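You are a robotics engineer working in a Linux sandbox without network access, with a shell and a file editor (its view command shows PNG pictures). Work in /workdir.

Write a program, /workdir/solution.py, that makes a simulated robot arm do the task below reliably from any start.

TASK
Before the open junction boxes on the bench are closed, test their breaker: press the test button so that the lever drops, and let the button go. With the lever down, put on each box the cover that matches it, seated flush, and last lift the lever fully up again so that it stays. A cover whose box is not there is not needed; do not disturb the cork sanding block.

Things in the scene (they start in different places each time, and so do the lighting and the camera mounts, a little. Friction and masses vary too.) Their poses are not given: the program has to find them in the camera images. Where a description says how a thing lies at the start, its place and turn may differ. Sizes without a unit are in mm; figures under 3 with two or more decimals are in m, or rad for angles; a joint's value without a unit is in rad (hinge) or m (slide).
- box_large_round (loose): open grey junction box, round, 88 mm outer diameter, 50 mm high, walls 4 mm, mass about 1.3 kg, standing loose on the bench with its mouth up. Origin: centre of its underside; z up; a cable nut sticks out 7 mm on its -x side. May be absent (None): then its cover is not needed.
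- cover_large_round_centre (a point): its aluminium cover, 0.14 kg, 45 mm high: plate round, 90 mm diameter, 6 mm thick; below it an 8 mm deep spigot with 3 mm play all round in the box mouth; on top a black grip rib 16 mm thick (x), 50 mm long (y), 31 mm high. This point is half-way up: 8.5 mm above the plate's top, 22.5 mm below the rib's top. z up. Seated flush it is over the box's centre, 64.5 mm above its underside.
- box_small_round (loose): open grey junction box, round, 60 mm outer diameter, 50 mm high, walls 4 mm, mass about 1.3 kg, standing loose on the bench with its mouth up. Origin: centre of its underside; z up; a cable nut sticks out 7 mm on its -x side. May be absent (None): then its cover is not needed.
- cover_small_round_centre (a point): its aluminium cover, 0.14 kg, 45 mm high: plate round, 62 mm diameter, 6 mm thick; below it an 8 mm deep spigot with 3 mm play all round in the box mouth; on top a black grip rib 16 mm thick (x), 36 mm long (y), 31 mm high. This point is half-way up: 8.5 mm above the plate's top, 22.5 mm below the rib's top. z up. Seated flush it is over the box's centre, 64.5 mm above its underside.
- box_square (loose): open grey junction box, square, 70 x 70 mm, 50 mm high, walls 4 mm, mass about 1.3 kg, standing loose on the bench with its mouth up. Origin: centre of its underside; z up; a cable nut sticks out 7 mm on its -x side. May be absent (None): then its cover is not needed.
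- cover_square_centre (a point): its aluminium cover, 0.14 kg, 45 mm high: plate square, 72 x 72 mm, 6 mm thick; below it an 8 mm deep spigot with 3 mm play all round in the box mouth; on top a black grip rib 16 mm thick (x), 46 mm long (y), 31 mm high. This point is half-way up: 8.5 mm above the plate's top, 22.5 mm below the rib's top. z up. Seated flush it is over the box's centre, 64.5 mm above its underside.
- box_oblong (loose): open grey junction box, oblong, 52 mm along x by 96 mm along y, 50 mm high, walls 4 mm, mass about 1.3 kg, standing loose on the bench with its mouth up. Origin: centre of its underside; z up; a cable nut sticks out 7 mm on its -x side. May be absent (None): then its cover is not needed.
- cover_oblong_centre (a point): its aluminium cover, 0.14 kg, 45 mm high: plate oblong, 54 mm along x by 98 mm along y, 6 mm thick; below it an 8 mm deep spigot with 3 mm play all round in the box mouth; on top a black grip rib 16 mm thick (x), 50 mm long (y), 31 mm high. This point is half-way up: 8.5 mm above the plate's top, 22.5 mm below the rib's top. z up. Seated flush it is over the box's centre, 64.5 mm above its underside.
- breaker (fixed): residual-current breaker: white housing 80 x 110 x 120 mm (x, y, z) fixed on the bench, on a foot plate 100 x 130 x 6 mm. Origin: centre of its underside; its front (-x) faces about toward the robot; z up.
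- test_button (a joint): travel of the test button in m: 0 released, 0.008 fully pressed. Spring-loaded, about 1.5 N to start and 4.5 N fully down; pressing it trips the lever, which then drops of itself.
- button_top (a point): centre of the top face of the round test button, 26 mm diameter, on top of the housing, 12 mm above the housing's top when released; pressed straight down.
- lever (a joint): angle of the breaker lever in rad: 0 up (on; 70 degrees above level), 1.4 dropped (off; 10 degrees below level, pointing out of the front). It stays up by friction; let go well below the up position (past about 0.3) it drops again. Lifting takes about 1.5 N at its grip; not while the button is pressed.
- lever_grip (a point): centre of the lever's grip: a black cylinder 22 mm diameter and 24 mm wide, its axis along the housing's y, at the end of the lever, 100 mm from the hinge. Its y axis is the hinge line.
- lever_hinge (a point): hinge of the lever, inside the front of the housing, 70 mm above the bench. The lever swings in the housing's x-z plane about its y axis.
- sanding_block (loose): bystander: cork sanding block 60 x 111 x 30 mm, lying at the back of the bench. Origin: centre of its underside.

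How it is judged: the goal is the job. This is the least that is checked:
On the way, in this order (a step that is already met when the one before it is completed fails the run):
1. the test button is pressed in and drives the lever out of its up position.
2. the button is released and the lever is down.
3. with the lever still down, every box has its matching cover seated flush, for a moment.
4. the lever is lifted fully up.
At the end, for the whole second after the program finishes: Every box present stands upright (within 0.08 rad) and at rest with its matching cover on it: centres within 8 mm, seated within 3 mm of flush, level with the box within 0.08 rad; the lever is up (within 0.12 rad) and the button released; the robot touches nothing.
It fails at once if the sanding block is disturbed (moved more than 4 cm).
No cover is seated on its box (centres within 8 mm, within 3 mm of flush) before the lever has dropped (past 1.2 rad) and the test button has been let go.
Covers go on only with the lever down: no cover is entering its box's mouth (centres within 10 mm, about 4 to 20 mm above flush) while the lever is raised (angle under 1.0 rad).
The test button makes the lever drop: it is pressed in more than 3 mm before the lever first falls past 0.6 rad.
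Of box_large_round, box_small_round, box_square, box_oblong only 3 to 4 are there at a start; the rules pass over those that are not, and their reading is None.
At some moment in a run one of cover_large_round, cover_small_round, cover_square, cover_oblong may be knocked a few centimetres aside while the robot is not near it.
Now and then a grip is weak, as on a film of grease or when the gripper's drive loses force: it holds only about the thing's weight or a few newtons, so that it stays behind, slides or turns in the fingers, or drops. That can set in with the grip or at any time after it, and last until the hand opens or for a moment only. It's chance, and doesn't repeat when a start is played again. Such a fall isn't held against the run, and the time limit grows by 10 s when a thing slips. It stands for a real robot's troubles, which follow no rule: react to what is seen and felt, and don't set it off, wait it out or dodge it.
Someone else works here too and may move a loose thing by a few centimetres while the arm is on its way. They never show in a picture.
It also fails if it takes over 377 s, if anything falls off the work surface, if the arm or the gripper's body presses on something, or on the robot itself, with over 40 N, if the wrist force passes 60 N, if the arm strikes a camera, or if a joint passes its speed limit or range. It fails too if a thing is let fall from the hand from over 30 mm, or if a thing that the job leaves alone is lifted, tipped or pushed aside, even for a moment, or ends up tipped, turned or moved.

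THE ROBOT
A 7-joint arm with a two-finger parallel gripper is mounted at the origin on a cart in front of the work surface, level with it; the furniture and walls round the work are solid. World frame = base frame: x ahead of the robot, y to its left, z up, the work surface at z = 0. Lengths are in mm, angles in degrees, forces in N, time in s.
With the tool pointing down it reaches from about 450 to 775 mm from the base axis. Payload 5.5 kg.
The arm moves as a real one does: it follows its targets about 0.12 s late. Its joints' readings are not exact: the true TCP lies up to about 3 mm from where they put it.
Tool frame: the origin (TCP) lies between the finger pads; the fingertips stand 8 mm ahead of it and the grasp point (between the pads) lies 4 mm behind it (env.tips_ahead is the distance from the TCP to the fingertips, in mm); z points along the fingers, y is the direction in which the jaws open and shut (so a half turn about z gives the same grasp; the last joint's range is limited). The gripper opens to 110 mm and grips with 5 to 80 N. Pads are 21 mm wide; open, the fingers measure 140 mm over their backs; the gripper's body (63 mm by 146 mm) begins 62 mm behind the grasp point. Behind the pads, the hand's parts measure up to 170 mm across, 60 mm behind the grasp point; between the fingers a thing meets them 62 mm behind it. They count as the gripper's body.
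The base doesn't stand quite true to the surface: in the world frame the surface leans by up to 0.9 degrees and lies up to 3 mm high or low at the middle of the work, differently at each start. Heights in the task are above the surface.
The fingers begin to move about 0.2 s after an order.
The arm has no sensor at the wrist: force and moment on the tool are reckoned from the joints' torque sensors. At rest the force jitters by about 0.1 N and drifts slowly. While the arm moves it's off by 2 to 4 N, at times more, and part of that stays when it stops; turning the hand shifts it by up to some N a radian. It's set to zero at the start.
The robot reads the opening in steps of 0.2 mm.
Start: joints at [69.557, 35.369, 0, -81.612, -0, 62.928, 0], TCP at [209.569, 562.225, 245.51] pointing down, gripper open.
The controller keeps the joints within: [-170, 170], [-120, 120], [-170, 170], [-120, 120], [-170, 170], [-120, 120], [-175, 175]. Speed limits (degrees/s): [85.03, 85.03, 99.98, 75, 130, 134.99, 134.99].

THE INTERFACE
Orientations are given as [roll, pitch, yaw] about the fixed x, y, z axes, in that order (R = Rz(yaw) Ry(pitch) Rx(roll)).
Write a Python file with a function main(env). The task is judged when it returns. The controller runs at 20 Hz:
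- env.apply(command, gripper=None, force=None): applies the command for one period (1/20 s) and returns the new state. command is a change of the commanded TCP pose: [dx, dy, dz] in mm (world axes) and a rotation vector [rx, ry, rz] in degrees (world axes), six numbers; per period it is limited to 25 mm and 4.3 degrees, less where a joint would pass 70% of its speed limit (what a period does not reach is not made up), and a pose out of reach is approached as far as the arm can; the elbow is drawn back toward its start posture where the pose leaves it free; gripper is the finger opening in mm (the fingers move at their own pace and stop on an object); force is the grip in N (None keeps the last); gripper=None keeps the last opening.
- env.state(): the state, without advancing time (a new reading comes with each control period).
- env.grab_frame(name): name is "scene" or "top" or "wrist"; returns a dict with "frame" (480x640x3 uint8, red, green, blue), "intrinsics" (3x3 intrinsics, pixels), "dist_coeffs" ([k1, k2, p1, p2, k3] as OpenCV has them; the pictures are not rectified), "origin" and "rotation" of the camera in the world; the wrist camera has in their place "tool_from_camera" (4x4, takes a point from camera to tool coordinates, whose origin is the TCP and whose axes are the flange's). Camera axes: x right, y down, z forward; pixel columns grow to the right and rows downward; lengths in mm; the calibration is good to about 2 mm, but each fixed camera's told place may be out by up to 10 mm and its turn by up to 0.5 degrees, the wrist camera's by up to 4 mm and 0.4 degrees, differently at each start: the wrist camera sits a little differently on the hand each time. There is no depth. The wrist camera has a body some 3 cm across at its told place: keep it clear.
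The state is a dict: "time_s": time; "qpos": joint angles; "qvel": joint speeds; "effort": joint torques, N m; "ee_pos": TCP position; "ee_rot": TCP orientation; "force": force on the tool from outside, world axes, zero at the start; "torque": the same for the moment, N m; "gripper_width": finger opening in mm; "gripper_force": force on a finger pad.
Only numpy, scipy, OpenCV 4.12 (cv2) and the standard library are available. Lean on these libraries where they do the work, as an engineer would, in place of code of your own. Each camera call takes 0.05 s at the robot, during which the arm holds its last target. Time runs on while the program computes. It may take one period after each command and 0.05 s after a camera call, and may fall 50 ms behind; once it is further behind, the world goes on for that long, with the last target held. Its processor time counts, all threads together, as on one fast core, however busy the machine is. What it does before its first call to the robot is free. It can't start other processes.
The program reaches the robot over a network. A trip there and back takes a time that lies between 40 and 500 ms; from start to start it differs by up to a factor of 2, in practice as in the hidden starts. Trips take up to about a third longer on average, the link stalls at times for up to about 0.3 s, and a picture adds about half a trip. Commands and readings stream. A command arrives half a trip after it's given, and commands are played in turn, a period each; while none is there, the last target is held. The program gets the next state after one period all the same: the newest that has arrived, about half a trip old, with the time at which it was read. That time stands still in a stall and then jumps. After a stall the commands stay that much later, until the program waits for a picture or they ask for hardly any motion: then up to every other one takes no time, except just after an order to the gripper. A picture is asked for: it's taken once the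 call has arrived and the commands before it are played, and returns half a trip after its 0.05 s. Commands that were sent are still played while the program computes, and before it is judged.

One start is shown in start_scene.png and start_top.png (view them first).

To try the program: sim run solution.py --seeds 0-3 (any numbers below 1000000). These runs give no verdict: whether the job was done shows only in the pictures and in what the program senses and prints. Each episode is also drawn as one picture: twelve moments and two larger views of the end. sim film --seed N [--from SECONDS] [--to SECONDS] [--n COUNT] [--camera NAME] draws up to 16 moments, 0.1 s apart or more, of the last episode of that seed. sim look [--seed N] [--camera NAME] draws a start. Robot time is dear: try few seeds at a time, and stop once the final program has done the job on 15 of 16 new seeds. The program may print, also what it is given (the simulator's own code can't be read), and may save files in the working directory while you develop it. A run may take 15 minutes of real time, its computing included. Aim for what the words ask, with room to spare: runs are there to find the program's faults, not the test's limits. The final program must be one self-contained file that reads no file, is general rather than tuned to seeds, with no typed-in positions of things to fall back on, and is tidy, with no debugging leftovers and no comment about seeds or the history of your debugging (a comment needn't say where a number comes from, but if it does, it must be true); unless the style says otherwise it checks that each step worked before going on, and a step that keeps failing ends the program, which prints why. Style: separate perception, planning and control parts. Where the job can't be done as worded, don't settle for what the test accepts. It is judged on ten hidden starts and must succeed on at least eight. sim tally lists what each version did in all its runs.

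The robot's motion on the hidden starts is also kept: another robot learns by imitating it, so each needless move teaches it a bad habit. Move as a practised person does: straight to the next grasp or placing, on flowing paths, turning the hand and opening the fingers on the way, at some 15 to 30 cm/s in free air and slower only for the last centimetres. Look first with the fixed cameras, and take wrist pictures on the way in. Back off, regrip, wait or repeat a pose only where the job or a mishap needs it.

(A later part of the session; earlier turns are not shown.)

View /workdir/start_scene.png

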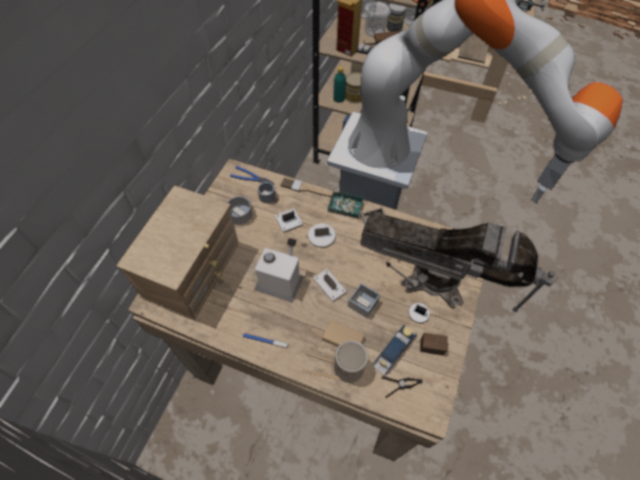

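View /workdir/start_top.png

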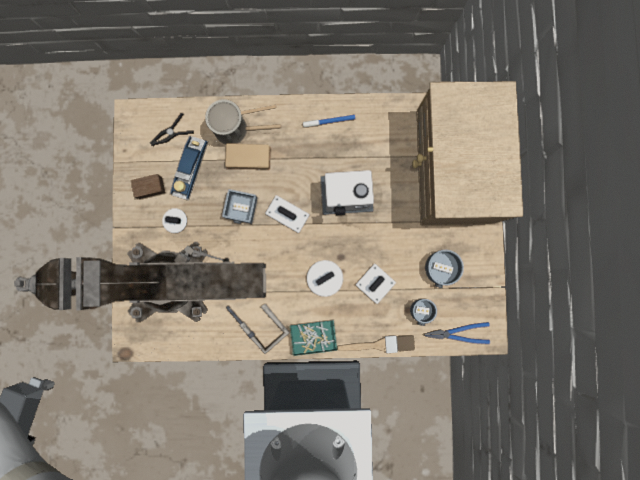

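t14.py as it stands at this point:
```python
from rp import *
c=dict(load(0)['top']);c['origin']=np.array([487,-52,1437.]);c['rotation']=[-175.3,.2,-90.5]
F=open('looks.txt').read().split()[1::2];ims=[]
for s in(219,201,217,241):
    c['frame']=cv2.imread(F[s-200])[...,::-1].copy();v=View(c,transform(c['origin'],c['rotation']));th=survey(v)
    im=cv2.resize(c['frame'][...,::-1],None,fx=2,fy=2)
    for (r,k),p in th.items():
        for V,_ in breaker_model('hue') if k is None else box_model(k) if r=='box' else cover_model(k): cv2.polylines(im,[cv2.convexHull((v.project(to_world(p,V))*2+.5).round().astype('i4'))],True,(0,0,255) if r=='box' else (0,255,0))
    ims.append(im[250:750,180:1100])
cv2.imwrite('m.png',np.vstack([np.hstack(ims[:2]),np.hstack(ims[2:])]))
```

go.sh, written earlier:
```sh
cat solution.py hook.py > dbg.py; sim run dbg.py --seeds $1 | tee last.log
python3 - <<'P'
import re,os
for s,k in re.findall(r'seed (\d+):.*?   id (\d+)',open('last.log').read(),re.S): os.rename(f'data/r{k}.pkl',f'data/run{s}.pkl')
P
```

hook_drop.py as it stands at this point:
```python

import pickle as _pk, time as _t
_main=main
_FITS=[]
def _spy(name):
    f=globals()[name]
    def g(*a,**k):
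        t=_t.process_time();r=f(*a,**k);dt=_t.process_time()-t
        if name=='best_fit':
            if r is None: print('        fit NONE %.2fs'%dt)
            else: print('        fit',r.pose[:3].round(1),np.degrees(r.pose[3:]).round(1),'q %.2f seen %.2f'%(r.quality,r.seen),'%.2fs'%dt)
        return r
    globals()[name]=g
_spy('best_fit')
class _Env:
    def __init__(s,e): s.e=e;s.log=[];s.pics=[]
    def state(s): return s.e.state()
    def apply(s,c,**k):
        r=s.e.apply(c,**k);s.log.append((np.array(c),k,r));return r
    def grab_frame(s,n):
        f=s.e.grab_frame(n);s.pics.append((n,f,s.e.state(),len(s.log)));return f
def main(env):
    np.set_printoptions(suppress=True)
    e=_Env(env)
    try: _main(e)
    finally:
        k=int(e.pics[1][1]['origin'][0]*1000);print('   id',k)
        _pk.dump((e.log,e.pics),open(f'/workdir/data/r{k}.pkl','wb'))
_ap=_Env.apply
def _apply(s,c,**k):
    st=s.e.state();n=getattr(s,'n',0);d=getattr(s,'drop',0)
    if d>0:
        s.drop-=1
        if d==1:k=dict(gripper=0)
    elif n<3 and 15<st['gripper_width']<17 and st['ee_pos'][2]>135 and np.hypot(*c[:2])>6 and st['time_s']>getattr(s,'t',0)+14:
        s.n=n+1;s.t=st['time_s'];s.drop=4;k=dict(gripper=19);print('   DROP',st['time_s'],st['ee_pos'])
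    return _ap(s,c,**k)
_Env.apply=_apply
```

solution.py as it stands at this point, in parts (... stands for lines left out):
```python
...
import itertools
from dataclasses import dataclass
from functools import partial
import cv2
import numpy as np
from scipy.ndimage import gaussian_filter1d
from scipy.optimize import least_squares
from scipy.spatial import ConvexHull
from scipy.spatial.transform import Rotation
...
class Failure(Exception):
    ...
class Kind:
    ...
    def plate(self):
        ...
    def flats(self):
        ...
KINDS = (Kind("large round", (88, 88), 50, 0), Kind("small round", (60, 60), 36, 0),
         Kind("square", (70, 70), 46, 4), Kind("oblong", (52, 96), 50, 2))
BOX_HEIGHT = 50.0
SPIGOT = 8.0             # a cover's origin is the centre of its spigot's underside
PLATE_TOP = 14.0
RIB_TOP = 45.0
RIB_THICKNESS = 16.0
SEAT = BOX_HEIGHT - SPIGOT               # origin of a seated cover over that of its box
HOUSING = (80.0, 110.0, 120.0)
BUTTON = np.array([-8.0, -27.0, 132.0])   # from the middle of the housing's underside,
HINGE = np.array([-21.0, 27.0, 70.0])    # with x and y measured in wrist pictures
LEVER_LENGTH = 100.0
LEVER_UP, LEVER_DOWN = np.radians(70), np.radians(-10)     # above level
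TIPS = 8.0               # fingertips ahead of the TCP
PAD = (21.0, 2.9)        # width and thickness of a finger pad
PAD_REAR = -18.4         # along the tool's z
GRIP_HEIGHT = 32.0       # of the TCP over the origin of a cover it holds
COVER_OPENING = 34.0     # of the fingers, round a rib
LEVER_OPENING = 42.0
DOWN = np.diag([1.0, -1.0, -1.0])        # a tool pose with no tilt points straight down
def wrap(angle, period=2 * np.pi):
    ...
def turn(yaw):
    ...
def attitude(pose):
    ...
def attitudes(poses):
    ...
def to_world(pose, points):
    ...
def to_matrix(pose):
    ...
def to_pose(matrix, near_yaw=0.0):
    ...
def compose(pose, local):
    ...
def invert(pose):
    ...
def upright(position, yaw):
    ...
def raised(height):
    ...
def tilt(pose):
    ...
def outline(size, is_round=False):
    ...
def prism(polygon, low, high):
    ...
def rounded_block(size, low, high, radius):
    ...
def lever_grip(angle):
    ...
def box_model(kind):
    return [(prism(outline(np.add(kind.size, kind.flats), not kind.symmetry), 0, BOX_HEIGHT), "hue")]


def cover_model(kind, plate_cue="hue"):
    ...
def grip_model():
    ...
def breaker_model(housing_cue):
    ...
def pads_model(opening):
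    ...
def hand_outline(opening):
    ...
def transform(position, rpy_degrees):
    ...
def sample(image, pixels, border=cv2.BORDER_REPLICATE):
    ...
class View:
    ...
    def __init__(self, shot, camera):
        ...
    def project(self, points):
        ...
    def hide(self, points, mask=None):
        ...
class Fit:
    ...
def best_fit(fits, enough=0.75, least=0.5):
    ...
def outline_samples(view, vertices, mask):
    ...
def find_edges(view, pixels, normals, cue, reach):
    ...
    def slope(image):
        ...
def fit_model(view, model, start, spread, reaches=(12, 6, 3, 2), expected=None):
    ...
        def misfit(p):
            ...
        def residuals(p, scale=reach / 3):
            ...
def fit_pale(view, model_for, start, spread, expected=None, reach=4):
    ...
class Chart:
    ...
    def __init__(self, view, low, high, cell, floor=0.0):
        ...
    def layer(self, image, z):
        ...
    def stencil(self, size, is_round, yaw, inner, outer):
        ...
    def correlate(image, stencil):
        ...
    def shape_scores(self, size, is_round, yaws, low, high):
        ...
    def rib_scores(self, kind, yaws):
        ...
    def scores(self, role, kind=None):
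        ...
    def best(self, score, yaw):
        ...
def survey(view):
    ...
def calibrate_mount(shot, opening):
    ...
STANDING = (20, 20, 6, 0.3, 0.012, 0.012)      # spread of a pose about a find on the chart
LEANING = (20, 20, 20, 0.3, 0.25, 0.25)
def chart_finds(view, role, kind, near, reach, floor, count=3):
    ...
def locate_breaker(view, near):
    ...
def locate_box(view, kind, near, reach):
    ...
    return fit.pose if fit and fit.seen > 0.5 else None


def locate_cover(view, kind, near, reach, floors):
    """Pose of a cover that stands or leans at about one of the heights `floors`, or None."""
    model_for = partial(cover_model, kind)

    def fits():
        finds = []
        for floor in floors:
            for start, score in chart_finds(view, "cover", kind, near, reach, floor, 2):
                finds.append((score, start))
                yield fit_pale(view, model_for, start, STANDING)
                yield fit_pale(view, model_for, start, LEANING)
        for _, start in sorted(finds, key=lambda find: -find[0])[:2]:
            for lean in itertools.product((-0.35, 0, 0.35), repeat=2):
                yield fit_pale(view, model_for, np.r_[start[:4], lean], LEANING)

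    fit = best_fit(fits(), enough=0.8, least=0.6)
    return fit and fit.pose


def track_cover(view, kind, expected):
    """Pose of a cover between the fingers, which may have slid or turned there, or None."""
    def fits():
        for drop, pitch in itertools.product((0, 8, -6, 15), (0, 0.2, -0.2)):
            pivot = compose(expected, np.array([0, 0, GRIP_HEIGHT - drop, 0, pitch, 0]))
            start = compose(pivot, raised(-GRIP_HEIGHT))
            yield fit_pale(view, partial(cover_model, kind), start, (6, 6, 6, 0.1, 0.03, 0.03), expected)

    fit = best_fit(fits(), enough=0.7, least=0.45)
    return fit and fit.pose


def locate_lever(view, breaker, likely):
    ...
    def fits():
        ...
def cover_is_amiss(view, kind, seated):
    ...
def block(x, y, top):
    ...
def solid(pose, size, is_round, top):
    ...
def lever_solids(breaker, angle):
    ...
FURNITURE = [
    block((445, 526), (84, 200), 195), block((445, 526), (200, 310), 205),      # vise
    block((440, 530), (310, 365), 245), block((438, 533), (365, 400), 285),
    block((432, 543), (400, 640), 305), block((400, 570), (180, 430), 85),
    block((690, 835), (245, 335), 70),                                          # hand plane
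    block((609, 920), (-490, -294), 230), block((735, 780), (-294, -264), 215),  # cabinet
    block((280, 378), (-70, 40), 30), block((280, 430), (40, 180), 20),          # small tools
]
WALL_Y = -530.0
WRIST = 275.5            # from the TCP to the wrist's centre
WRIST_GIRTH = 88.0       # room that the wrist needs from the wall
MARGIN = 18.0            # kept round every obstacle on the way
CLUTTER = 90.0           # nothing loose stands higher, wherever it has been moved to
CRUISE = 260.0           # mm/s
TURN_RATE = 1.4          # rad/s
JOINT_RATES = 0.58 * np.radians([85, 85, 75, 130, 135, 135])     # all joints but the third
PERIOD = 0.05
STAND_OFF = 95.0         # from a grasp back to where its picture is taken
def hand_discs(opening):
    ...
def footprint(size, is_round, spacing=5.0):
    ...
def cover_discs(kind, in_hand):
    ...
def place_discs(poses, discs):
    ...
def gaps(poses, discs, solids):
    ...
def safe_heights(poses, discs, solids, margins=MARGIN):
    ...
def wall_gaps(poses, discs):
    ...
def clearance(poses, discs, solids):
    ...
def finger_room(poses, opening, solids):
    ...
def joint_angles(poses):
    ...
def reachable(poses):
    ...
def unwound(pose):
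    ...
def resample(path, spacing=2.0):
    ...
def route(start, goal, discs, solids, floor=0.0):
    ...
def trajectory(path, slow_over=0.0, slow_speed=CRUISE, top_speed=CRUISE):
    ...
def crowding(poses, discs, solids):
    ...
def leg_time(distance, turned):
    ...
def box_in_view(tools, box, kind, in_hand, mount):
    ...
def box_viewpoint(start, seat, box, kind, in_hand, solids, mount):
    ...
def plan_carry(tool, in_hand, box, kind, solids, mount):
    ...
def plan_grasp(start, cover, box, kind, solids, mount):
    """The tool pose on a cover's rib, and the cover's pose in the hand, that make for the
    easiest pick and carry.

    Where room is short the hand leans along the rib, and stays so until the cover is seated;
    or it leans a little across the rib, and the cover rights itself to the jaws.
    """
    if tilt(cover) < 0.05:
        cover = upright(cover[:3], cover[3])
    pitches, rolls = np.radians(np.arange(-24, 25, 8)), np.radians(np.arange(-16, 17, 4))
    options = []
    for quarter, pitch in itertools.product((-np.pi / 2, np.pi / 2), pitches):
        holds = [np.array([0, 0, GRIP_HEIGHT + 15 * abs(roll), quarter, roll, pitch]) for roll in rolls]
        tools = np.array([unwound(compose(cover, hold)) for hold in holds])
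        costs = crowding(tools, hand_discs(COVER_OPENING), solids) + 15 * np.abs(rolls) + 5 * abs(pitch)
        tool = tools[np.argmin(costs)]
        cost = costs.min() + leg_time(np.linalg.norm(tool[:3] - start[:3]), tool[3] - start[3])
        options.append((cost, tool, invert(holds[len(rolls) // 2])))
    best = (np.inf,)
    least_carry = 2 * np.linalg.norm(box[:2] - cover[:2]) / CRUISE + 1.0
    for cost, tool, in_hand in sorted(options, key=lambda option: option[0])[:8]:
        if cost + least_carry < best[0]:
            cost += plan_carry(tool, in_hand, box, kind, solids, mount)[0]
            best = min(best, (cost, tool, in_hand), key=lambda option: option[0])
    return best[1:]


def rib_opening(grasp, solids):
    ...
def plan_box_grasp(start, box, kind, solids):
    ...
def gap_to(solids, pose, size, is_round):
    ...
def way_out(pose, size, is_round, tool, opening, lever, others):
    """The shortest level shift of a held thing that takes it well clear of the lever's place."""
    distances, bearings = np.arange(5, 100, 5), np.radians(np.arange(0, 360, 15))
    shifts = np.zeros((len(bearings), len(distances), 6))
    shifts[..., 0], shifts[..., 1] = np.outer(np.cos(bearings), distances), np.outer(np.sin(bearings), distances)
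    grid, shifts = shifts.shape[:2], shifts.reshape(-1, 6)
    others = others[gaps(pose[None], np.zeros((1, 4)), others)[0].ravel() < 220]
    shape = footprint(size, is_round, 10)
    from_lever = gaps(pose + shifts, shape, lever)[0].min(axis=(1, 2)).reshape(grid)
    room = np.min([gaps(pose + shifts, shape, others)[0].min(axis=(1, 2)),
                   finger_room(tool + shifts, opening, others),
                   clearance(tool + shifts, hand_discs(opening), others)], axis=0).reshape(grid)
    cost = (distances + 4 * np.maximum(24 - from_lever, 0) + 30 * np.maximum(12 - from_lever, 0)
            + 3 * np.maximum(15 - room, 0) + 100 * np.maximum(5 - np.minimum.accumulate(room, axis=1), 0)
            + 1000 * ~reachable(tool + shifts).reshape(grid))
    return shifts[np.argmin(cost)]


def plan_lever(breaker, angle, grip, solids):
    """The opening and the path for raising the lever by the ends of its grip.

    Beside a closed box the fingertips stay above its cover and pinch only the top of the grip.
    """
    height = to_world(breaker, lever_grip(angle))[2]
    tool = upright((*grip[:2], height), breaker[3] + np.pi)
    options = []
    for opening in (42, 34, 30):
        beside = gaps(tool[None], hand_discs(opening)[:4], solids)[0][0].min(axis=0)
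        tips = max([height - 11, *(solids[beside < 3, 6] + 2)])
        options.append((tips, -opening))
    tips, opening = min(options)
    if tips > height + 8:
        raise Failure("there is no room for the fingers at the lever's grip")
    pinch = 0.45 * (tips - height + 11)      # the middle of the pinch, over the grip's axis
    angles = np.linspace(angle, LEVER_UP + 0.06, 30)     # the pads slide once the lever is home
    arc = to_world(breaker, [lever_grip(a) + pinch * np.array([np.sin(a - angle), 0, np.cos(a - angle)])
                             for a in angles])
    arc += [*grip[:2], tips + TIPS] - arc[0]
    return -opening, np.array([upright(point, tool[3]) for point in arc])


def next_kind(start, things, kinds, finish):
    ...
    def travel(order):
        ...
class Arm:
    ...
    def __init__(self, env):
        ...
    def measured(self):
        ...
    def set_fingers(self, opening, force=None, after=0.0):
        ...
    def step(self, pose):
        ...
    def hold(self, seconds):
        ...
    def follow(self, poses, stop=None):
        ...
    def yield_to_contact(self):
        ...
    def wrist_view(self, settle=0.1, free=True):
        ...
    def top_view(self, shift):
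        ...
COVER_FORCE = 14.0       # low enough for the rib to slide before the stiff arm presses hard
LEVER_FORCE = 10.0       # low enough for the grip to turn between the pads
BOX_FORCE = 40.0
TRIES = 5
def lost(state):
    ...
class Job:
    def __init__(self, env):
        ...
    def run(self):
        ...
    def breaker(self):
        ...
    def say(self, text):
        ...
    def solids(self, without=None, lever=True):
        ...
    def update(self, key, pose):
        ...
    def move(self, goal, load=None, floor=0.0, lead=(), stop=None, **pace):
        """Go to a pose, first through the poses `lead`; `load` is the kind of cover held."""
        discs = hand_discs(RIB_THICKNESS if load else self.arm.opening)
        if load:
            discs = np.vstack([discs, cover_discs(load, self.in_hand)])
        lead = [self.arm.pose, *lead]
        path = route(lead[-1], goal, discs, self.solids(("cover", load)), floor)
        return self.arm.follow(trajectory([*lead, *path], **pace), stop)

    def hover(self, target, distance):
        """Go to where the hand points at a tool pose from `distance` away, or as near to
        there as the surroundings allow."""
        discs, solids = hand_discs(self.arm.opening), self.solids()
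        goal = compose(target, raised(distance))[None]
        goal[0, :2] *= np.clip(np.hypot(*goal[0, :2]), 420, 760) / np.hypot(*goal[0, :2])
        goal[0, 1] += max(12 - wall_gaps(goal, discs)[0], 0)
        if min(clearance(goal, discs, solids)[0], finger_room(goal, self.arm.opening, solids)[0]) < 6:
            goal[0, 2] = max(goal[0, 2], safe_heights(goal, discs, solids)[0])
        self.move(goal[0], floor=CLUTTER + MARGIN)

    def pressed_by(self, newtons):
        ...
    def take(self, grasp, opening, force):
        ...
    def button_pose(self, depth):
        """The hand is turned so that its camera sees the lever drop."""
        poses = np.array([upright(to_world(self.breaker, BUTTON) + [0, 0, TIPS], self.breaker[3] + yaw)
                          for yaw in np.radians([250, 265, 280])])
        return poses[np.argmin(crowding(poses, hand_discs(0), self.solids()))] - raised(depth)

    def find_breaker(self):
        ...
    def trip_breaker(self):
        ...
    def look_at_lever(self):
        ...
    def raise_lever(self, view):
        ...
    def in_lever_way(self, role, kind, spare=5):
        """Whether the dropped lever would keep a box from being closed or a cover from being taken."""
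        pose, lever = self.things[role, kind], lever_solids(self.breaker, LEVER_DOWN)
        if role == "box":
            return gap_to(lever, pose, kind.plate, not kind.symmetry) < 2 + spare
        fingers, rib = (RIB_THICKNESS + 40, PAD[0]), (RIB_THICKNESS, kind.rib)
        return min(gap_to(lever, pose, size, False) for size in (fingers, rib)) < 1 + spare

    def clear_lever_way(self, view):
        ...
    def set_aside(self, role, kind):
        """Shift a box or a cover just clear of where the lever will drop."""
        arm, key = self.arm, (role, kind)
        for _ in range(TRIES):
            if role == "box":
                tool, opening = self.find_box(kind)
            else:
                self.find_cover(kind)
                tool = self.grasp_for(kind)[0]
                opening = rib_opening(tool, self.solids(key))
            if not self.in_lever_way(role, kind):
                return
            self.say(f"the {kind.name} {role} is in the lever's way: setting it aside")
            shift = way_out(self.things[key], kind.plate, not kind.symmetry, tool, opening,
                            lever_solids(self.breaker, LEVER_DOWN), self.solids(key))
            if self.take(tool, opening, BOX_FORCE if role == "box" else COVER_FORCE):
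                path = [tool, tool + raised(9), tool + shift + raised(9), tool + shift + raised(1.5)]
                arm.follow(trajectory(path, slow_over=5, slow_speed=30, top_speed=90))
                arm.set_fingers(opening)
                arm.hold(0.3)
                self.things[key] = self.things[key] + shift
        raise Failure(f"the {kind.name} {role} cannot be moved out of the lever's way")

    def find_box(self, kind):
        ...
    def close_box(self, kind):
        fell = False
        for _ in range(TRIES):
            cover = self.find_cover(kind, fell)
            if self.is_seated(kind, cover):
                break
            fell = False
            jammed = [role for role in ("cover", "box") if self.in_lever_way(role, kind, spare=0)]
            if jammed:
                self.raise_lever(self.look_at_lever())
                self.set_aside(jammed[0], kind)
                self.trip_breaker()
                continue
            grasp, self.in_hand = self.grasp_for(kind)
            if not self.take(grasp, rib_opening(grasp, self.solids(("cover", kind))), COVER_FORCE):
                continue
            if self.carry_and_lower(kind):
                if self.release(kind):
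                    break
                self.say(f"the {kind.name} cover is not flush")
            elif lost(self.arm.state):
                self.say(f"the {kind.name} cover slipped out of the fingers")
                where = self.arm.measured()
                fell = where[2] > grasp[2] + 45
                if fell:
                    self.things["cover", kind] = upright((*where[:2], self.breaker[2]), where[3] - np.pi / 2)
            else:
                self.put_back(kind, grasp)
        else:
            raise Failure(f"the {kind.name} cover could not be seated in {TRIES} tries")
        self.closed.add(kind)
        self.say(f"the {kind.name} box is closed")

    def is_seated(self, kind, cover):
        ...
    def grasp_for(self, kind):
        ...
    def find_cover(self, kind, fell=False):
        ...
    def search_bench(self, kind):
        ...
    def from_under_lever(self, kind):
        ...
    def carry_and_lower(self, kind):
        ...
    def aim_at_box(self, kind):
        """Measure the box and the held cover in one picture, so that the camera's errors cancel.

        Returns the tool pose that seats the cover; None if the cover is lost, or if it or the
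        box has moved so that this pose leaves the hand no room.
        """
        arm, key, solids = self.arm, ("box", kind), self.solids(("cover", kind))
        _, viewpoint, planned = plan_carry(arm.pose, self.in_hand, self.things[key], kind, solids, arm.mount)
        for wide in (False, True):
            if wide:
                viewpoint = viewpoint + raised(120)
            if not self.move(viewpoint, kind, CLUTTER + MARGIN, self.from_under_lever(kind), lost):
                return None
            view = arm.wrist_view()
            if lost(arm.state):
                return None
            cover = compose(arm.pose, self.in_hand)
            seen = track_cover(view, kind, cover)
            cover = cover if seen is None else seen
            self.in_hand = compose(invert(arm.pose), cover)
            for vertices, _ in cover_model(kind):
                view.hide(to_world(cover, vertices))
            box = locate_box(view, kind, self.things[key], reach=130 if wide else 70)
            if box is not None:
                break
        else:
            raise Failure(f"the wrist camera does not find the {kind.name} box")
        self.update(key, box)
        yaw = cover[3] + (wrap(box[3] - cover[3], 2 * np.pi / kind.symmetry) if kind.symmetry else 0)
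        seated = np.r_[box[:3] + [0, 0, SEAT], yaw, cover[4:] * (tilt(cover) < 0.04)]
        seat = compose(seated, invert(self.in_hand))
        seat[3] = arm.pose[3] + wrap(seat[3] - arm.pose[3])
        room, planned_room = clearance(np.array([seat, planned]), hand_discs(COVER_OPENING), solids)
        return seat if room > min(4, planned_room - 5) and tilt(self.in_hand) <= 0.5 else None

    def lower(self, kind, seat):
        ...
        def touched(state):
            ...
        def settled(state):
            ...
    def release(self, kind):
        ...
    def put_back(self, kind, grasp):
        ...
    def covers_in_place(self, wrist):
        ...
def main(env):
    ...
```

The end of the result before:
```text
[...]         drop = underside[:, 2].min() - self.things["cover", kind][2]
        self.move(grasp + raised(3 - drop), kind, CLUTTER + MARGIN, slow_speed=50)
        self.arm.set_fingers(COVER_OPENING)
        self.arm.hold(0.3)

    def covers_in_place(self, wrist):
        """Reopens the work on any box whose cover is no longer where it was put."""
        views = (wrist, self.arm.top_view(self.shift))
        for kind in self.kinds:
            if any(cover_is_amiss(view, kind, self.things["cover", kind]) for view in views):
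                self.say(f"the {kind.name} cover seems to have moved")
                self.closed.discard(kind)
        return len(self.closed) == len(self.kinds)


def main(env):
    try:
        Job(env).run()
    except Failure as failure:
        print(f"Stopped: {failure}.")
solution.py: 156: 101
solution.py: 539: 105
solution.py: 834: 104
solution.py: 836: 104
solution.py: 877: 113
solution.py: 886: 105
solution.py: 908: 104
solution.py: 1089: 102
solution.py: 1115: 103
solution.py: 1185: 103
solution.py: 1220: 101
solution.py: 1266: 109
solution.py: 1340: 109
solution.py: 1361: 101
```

```bash
cd /workdir && cat > t14.py <<'E'
import pickle,sys,numpy as np
np.set_printoptions(suppress=True,precision=1,linewidth=160)
for s in (5,9,11):
    log,pics=pickle.load(open(f'data/run{s}.pkl','rb'))
    w=np.array([r['gripper_width'] for _,_,r in log]);f=np.array([r['gripper_force'] for _,_,r in log]);z=np.array([r['ee_pos'][2] for _,_,r in log]);t=np.array([r['time_s'] for _,_,r in log])
    for i in range(1,len(w)):
        if w[i]<11<=w[i-1] and t[i]>6:
            print('seed',s,'t',t[i]);print(' w',w[i-26:i+2]);print(' f',f[i-26:i+2]);print(' z',z[i-26:i+2])
    h=(w>15)&(w<17)&(z>100);print(s,'held force pct',np.percentile(f[h],[0,1,5,50,100]))
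E
python3 t14.py
```

```text
seed 5 t 12.775
 w [33.9 33.9 33.9 33.9 33.9 33.9 33.9 33.9 33.9 33.9 33.9 33.9 33.9 33.9 24.9 16.  16.  16.  16.  16.  16.  16.  16.  16.  15.7 12.6  4.4  0.7]
 f [ 0.  0.  0.  0.  0.  0.  0.  0.  0.  0.  0.  0.  0.  0.  0. 14. 14. 14. 14. 14. 14. 14. 14. 14. 14.  0.  0.  0.]
 z [73.6 63.7 54.7 47.1 42.  37.6 34.7 33.7 32.4 31.6 31.4 31.4 31.3 31.3 31.3 31.3 31.3 31.4 31.6 32.4 33.9 36.5 37.7 42.4 48.7 56.7 66.2 86.6]
5 held force pct [14. 14. 14. 14. 14.]
seed 9 t 20.975
 w [33.9 33.9 33.9 33.9 33.9 33.9 33.9 33.9 33.9 33.9 33.9 33.9 33.9 29.3 16.  16.  16.  16.  16.  16.  16.  16.  16.  16.  13.6 13.6  1.2  0.5]
 f [ 0.   0.   0.   0.   0.   0.   0.   0.   0.   0.   0.   0.   0.   0.  14.  14.  14.  14.  14.  14.  14.  14.  14.  14.  12.8 12.8  0.   0. ]
 z [66.7 58.9 49.1 45.  40.2 35.7 34.1 33.3 32.9 32.7 32.6 32.6 32.6 32.6 32.6 32.6 32.7 33.1 33.9 35.5 39.1 42.8 42.8 48.9 59.5 59.5 84.  95.9]
9 held force pct [ 0. 14. 14. 14. 14.]
seed 11 t 16.5083
 w [82.  82.  82.  82.  82.  82.  82.  82.  82.  82.  82.  82.  82.  82.  82.  82.  82.  82.  82.  82.  82.  82.  81.6 67.8 49.6 23.   8.   4.8]
 f [0. 0. 0. 0. 0. 0. 0. 0. 0. 0. 0. 0. 0. 0. 0. 0. 0. 0. 0. 0. 0. 0. 0. 0. 0. 0. 0. 0.]
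 z [ 92.3 103.9 117.5 128.3 137.6 156.4 156.4 156.4 156.4 156.4 156.4 156.4 156.4 156.4 156.4 156.4 156.3 156.3 156.2 156.1 156.  155.9 155.8 155.7 155.6 155.5
 155.4 155.3]
seed 11 t 52.05
 w [33.9 33.9 33.9 33.9 33.9 33.9 33.9 33.9 33.9 33.9 33.9 33.9 33.9 33.9 27.1 16.  16.  16.  16.  16.  16.  16.  16.  16.  16.  16.   3.4  1.7]
 f [ 0.  0.  0.  0.  0.  0.  0.  0.  0.  0.  0.  0.  0.  0.  0. 14. 14. 14. 14. 14. 14. 14. 14. 14. 14. 14.  0.  0.]
 z [80.6 70.6 60.7 50.3 42.9 39.8 38.1 33.8 29.7 28.8 28.3 28.1 28.1 28.1 28.  28.1 28.1 28.1 28.1 28.5 29.  29.  29.8 32.1 35.7 40.9 64.6 71.8]
11 held force pct [14. 14. 14. 14. 14.]
```

```bash
cd /workdir && sed -i "s/np.hypot(\*c\[:2\])>6 and/np.hypot(*c[:2])>11 and abs(c[2])<2.5 and/; s/n<3 and/n<2 and/" hook_drop.py && cp hook_drop.py hook.py && bash go.sh 3; cp hook0.py hook.py
```

```text
seed 3: ran (31.62 s, 3.99 s of it while the program computed)
  peaks (forces smoothed over 0.04 s; joint_speed as a share of its limit): {'wrist_N': 6.44, 'joint_speed': 0.58}; upsets: ['cover_large_round was moved 25 mm at 4.9 s']
  printed:
            fit [ 678.7 -134.2   -0.9] [ 0.6 -0.  -1.1] q 0.93 seen 1.00 0.06s
            fit [ 557.3 -108.1   48.4] [ 0.6 -0.1 -0. ] q 0.89 seen 1.00 0.01s
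      8.2 s  the button has tripped the lever
            fit [ 430.  -154.9   -5.5] [-31.2   0.2  -0.7] q 0.99 seen 1.00 0.04s
     10.4 s  the large round cover is 30 mm from where it was expected
            fit [580.2  43.1 120.3] [329.    1.4   0.2] q 0.88 seen 0.27 0.02s
            fit [645.   72.3  -0.6] [ 0.  -0.2 -0.4] q 0.94 seen 0.88 0.02s
            fit [645.1  72.2  42. ] [328.8   1.   -0.7] q 0.76 seen 0.92 0.02s
     17.1 s  the large round box is closed
            fit [631.1 296.5  -0.7] [-56.8   0.2  -0.1] q 1.00 seen 1.00 0.06s
       DROP 22.025 [630.26966231 272.60159701 135.57423655]
     22.9 s  the oblong cover slipped out of the fingers
            fit NONE 0.95s
    Stopped: the oblong cover is not to be seen rib up on the bench.
       id 477323
seed 3 drawn, picture: /workdir/pics/film_39_3.png
1 run
```

View /workdir/pics/film_39_3.png

```bash
cd /workdir && python3 rp.py 3; cat rp.py; cat replay.py
```

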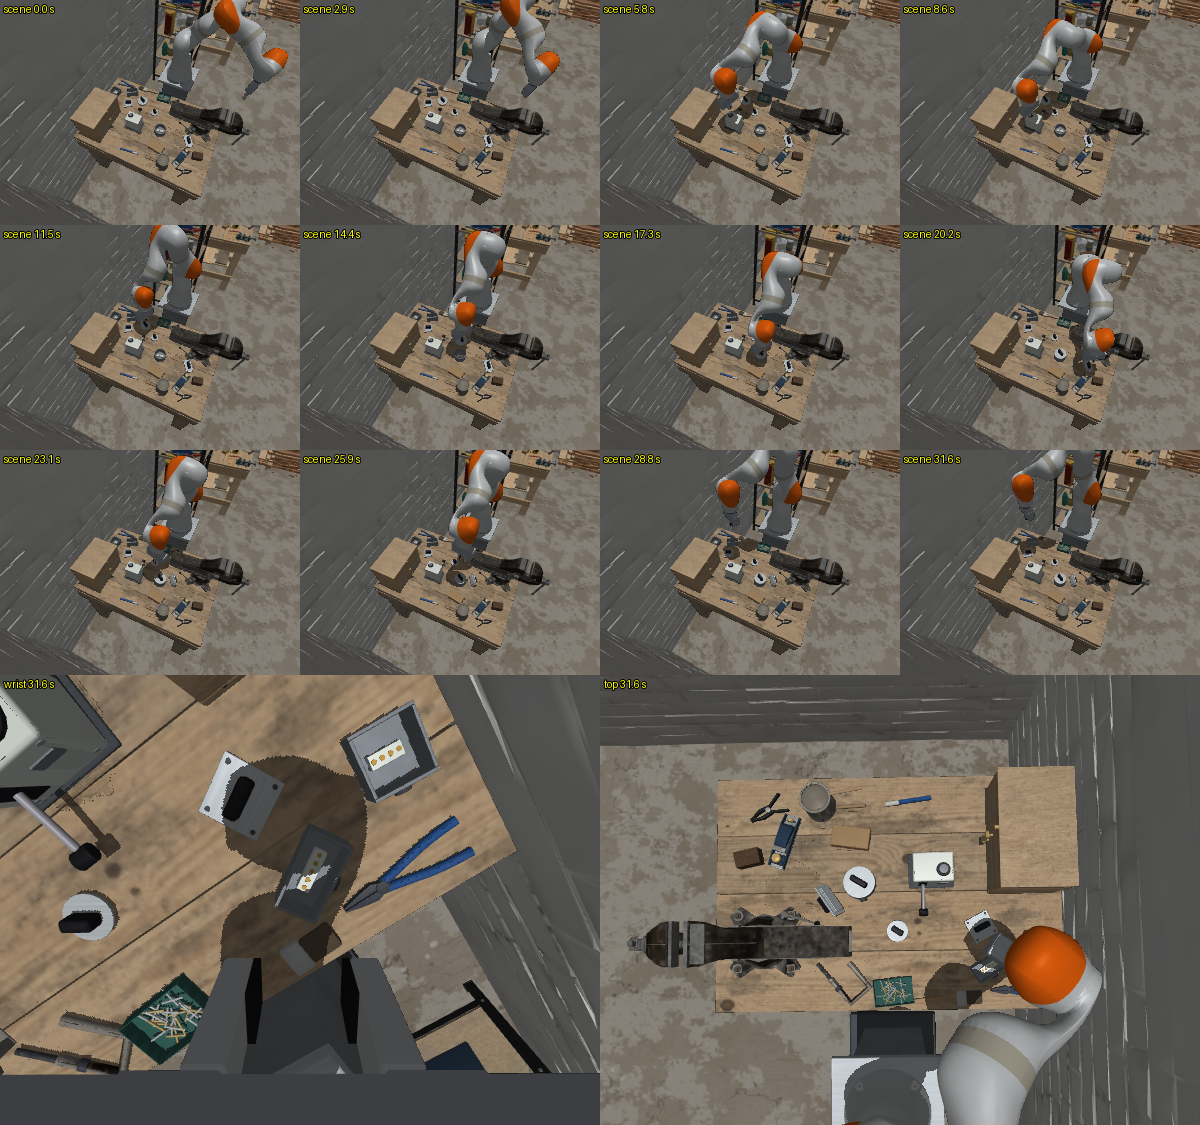

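```text
from dev import *
from solution import *
import sys
def run(s):
    log,pics=pickle.load(open(f'data/run{s}.pkl','rb'));M=calibrate_mount(pics[0][1],pics[0][2]['gripper_width'])
    def wv(i):
        n,f,s,_=pics[i]
        if n!='wrist': return View(f,transform(f['origin'],f['rotation']))
        T=transform(s['ee_pos'],s['ee_rot']);v=View(f,T@M)
        for p in hand_outline(s['gripper_width']): v.hide(p@T[:3,:3].T+T[:3,3])
        return v
    return log,pics,wv,M
def sheet(s,idx=None,w=4):
    log,pics,wv,M=run(s)
    ims=[cv2.putText(pics[i][1]['frame'][...,::-1].copy(),'%d t=%.1f'%(i,pics[i][2]['time_s']),(5,25),0,.8,(0,0,255),2) for i in (idx or range(1,len(pics)))]
    while len(ims)%w: ims.append(ims[0]*0)
    im=np.vstack([np.hstack(ims[i:i+w]) for i in range(0,len(ims),w)])
    cv2.imwrite('m.png',cv2.resize(im,None,fx=.75,fy=.75,interpolation=cv2.INTER_AREA))
if __name__=='__main__': sheet(sys.argv[1],[int(a) for a in sys.argv[2:]])
import pickle,importlib,sys,numpy as np,io,contextlib
class Env:
    def __init__(s,seed): s.log,s.pics=pickle.load(open(f'data/run{seed}.pkl','rb'));s.k=-1;s.n=0;s.cur=s.pics[0][2]
    def state(s): return s.cur
    def apply(s,c,**k):
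        end=s.pics[s.k+1][3] if s.k+1<len(s.pics) else len(s.log)
        s.cur=s.log[min(s.n,end-1)][2];s.n+=1;return s.cur
    def grab_frame(s,n):
        s.k+=1;p=s.pics[s.k];assert p[0]==n;s.cur=p[2];s.n=p[3];return p[1]
def calls(mod,seed,names):
    m=importlib.reload(importlib.import_module(mod));e=Env(seed);out=[]
    for n in names:
        def g(*a,f=getattr(m,n),n=n,**k):
            r=f(*a,**k);out.append((n,e.k,[x.copy() if isinstance(x,np.ndarray) else x for x in a[1:]],k,r));return r
        setattr(m,n,g)
    try:
        with contextlib.redirect_stdout(io.StringIO()): m.main(e)
    except (AssertionError,IndexError): print('diverged')
    return [(n,i,[getattr(x,'name',x) for x in a],k,r) for n,i,a,k,r in out]
if __name__=='__main__':
    for s in sys.argv[2:]: pickle.dump(calls(sys.argv[1],s,('track_cover','locate_cover','locate_box')),open(f'data/calls{s}.pkl','wb'))
```

```bash
cd /workdir && sim film --seed 3 --from 21.9 --to 23.0 --n 12 --camera wrist
```

```text
picture: /workdir/pics/part_6_3.png
```

View /workdir/pics/part_6_3.png

View /workdir/m.png

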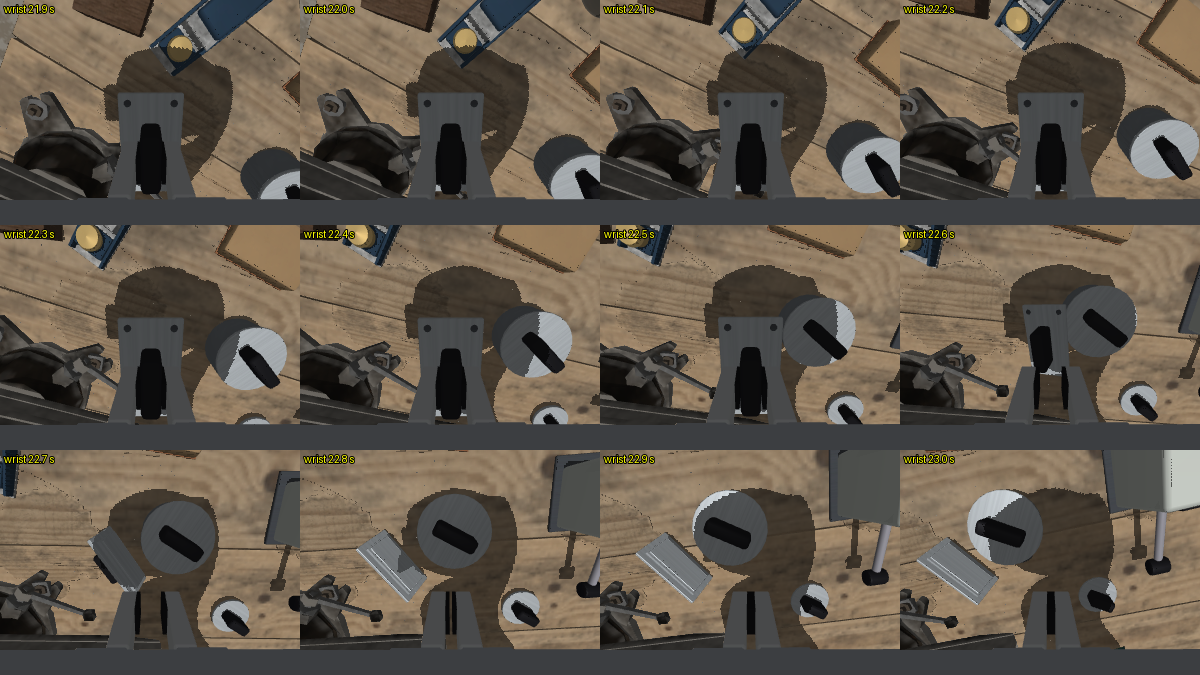

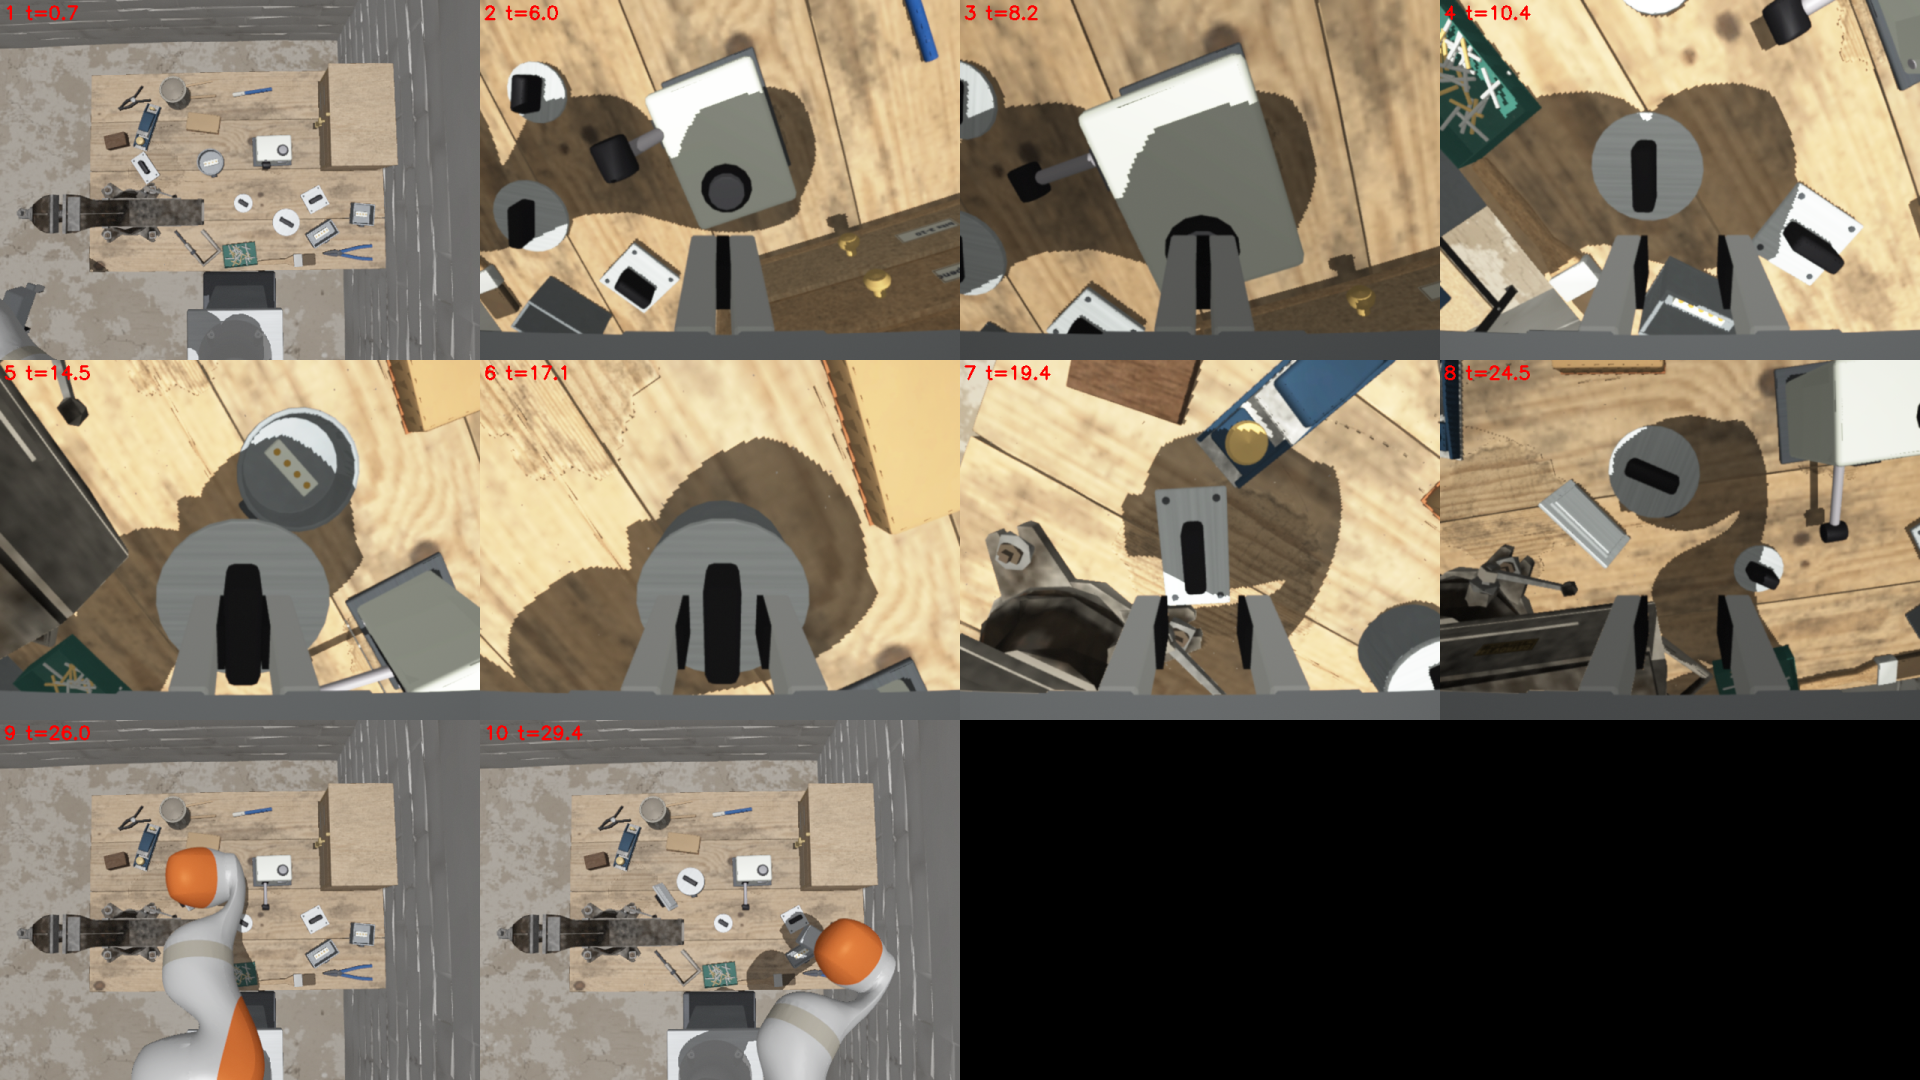

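```bash
cd /workdir && cp solution.py v3.py && python3 - <<'E'
s=open('solution.py').read()
def r(a,b):
    global s
    assert s.count(a)==1,a
    s=s.replace(a,b)
r('''    return [(prism(outline(np.add(kind.size, kind.flats), not kind.symmetry), 0, BOX_HEIGHT), "hue")]
''','''    wall = outline(np.add(kind.size, kind.flats), not kind.symmetry)
    return [(prism(wall, 0, BOX_HEIGHT), "hue")]
''')
r('''    def fits():
        for drop, pitch in''','''    model_for = partial(cover_model, kind)

    def fits():
        for drop, pitch in''')
r("fit_pale(view, partial(cover_model, kind), start, (6,","fit_pale(view, model_for, start, (6,")
r('''        holds = [np.array([0, 0, GRIP_HEIGHT + 15 * abs(roll), quarter, roll, pitch]) for roll in rolls]
''','''        holds = [np.array([0, 0, GRIP_HEIGHT + 15 * abs(roll), quarter, roll, pitch])
                 for roll in rolls]
''')
r('''        costs = crowding(tools, hand_discs(COVER_OPENING), solids) + 15 * np.abs(rolls) + 5 * abs(pitch)
''','''        costs = crowding(tools, hand_discs(COVER_OPENING), solids)
        costs += 15 * np.abs(rolls) + 5 * abs(pitch)
''')
r('''    shifts[..., 0], shifts[..., 1] = np.outer(np.cos(bearings), distances), np.outer(np.sin(bearings), distances)
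''','''    shifts[..., 0] = np.outer(np.cos(bearings), distances)
    shifts[..., 1] = np.outer(np.sin(bearings), distances)
''')
r('''    cost = (distances + 4 * np.maximum(24 - from_lever, 0) + 30 * np.maximum(12 - from_lever, 0)
            + 3 * np.maximum(15 - room, 0) + 100 * np.maximum(5 - np.minimum.accumulate(room, axis=1), 0)
''','''    room_on_way = np.minimum.accumulate(room, axis=1)
    cost = (distances + 4 * np.maximum(24 - from_lever, 0) + 30 * np.maximum(12 - from_lever, 0)
            + 3 * np.maximum(15 - room, 0) + 100 * np.maximum(5 - room_on_way, 0)
''')
r('''    arc = to_world(breaker, [lever_grip(a) + pinch * np.array([np.sin(a - angle), 0, np.cos(a - angle)])
                             for a in angles])
''','''    arc = to_world(breaker, [lever_grip(a) + [pinch * np.sin(swung), 0, pinch * np.cos(swung)]
                             for a, swung in zip(angles, angles - angle)])
''')
r('''        if min(clearance(goal, discs, solids)[0], finger_room(goal, self.arm.opening, solids)[0]) < 6:
''','''        room = min(clearance(goal, discs, solids)[0], finger_room(goal, self.arm.opening, solids)[0])
        if room < 6:
'''.replace("self.arm.opening","opening"))
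r('''        discs, solids = hand_discs(self.arm.opening), self.solids()
''','''        opening, solids = self.arm.opening, self.solids()
        discs = hand_discs(opening)
''')
r('''        poses = np.array([upright(to_world(self.breaker, BUTTON) + [0, 0, TIPS], self.breaker[3] + yaw)
                          for yaw in np.radians([250, 265, 280])])
''','''        top = to_world(self.breaker, BUTTON) + [0, 0, TIPS]
        poses = np.array([upright(top, yaw) for yaw in self.breaker[3] + np.radians([250, 265, 280])])
'''.replace('''[upright(top, yaw) for yaw in self.breaker[3] + np.radians([250, 265, 280])])''','''[upright(top, self.breaker[3] + np.radians(yaw))
                          for yaw in (250, 265, 280)])'''))
r("Whether the dropped lever would keep a box from being closed or a cover from being taken.","Whether the dropped lever would hinder the closing of a box or the taking of a cover.")
r('''                path = [tool, tool + raised(9), tool + shift + raised(9), tool + shift + raised(1.5)]
''','''                path = tool + [raised(0), raised(9), shift + raised(9), shift + raised(1.5)]
''')
r('''                    self.things["cover", kind] = upright((*where[:2], self.breaker[2]), where[3] - np.pi / 2)
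''','''                    below = (*where[:2], self.breaker[2])
                    self.things["cover", kind] = upright(below, where[3] - np.pi / 2)
''')
r('''        _, viewpoint, planned = plan_carry(arm.pose, self.in_hand, self.things[key], kind, solids, arm.mount)
''','''        _, viewpoint, planned = plan_carry(arm.pose, self.in_hand, self.things[key], kind,
                                           solids, arm.mount)
''')
r('''        yaw = cover[3] + (wrap(box[3] - cover[3], 2 * np.pi / kind.symmetry) if kind.symmetry else 0)
        seated = np.r_[box[:3] + [0, 0, SEAT], yaw, cover[4:] * (tilt(cover) < 0.04)]
''','''        twist = wrap(box[3] - cover[3], 2 * np.pi / kind.symmetry) if kind.symmetry else 0
        seated = np.r_[box[:3] + [0, 0, SEAT], cover[3] + twist, cover[4:] * (tilt(cover) < 0.04)]
''')
open('solution.py','w').write(s)
E
awk 'length>100{print FNR": "length}' solution.py; python3 -m pyflakes solution.py 2>&1 | head; python3 - <<'E'
import ast,re
s=open('/workdir/solution.py').read();t=ast.parse(s)
for n in ast.walk(t):
    names=[]
    if isinstance(n,(ast.FunctionDef,ast.ClassDef)): names=[n.name]
    if isinstance(n,ast.Assign) and n in t.body: names=[x.id for y in n.targets for x in ast.walk(y) if isinstance(x,ast.Name)]
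    for k in names:
        if len(re.findall(r'\b'+k+r'\b',s))<2: print('unused',k)
E
cp hook_drop.py hook.py && bash go.sh 20; cp hook0.py hook.py
```

```text
unused main
seed 20: ran (53.6 s, 1.99 s of it while the program computed)
  peaks (forces smoothed over 0.04 s; joint_speed as a share of its limit): {'wrist_N': 18.3, 'joint_speed': 0.58}; upsets: ['cover_large_round was moved 26 mm at 4.9 s']
  printed:
            fit [ 693.  -179.5    4.3] [-18.   -0.9  -0.7] q 0.78 seen 1.00 0.06s
            fit [ 587.6 -116.1   52.9] [-17.9  -0.2  -0. ] q 0.90 seen 1.00 0.01s
      8.2 s  the button has tripped the lever
            fit [619.1 195.8  -1.4] [-18.   -0.5  -0.6] q 0.95 seen 1.00 0.06s
            fit [585.   61.4 120.7] [179.9  -0.4  -0.2] q 0.91 seen 0.36 0.02s
            fit [475.6  26.5  -1.9] [-1.9 -0.3 -0.7] q 1.00 seen 1.00 0.02s
            fit [476.1  25.9  41.1] [178.1   0.4   0.8] q 0.94 seen 1.00 0.02s
     19.0 s  the square box is closed
            fit [647.4 311.   -1.7] [-58.1  -0.5  -0.5] q 1.00 seen 1.00 0.05s
       DROP 24.8167 [642.1445011  291.49758603 135.29944632]
     25.9 s  the small round cover slipped out of the fingers
            fit [596.6 118.3  -2.3] [-59.7  -0.1  -0.4] q 0.98 seen 1.00 0.06s
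     28.4 s  the small round cover is 87 mm from where it was expected
            fit [ 478.1 -304.3  120.2] [300.6  -0.9  -0. ] q 0.64 seen 0.35 0.26s
            fit [ 494.4 -384.2    2.7] [-1.  -0.7 -0.5] q 1.00 seen 0.86 0.02s
            fit [ 495.  -384.4   45.7] [300.3   0.1  -1. ] q 0.83 seen 1.00 0.02s
     36.4 s  the small round box is closed
            fit [ 424.  -321.9    1.4] [-23.6  -0.9  -0.8] q 0.99 seen 1.00 0.06s
            fit [ 350.8 -258.1  120.3] [369.8  -0.1   0.1] q 0.94 seen 0.29 0.02s
            fit [ 421.5 -193.6    0.6] [ 6.9 -0.4 -0.8] q 0.94 seen 0.94 0.03s
            fit [ 421.6 -193.6   42.9] [367.   -1.1  -0.5] q 0.76 seen 1.00 0.02s
     44.1 s  the oblong box is closed
            fit [ 587.5 -116.4   53.8] [-18.  -0.  -0.] q 0.88 seen 1.00 0.01s
            fit [ 645.9 -134.3  166.3] [-18.   0.  -0.] q 1.00 seen 1.00 0.01s
     51.8 s  the lever is up, 69 degrees above level
     51.8 s  done: the boxes are closed and the breaker is on
       id 490206
seed 20 drawn, picture: /workdir/pics/film_40_20.png
1 run
```

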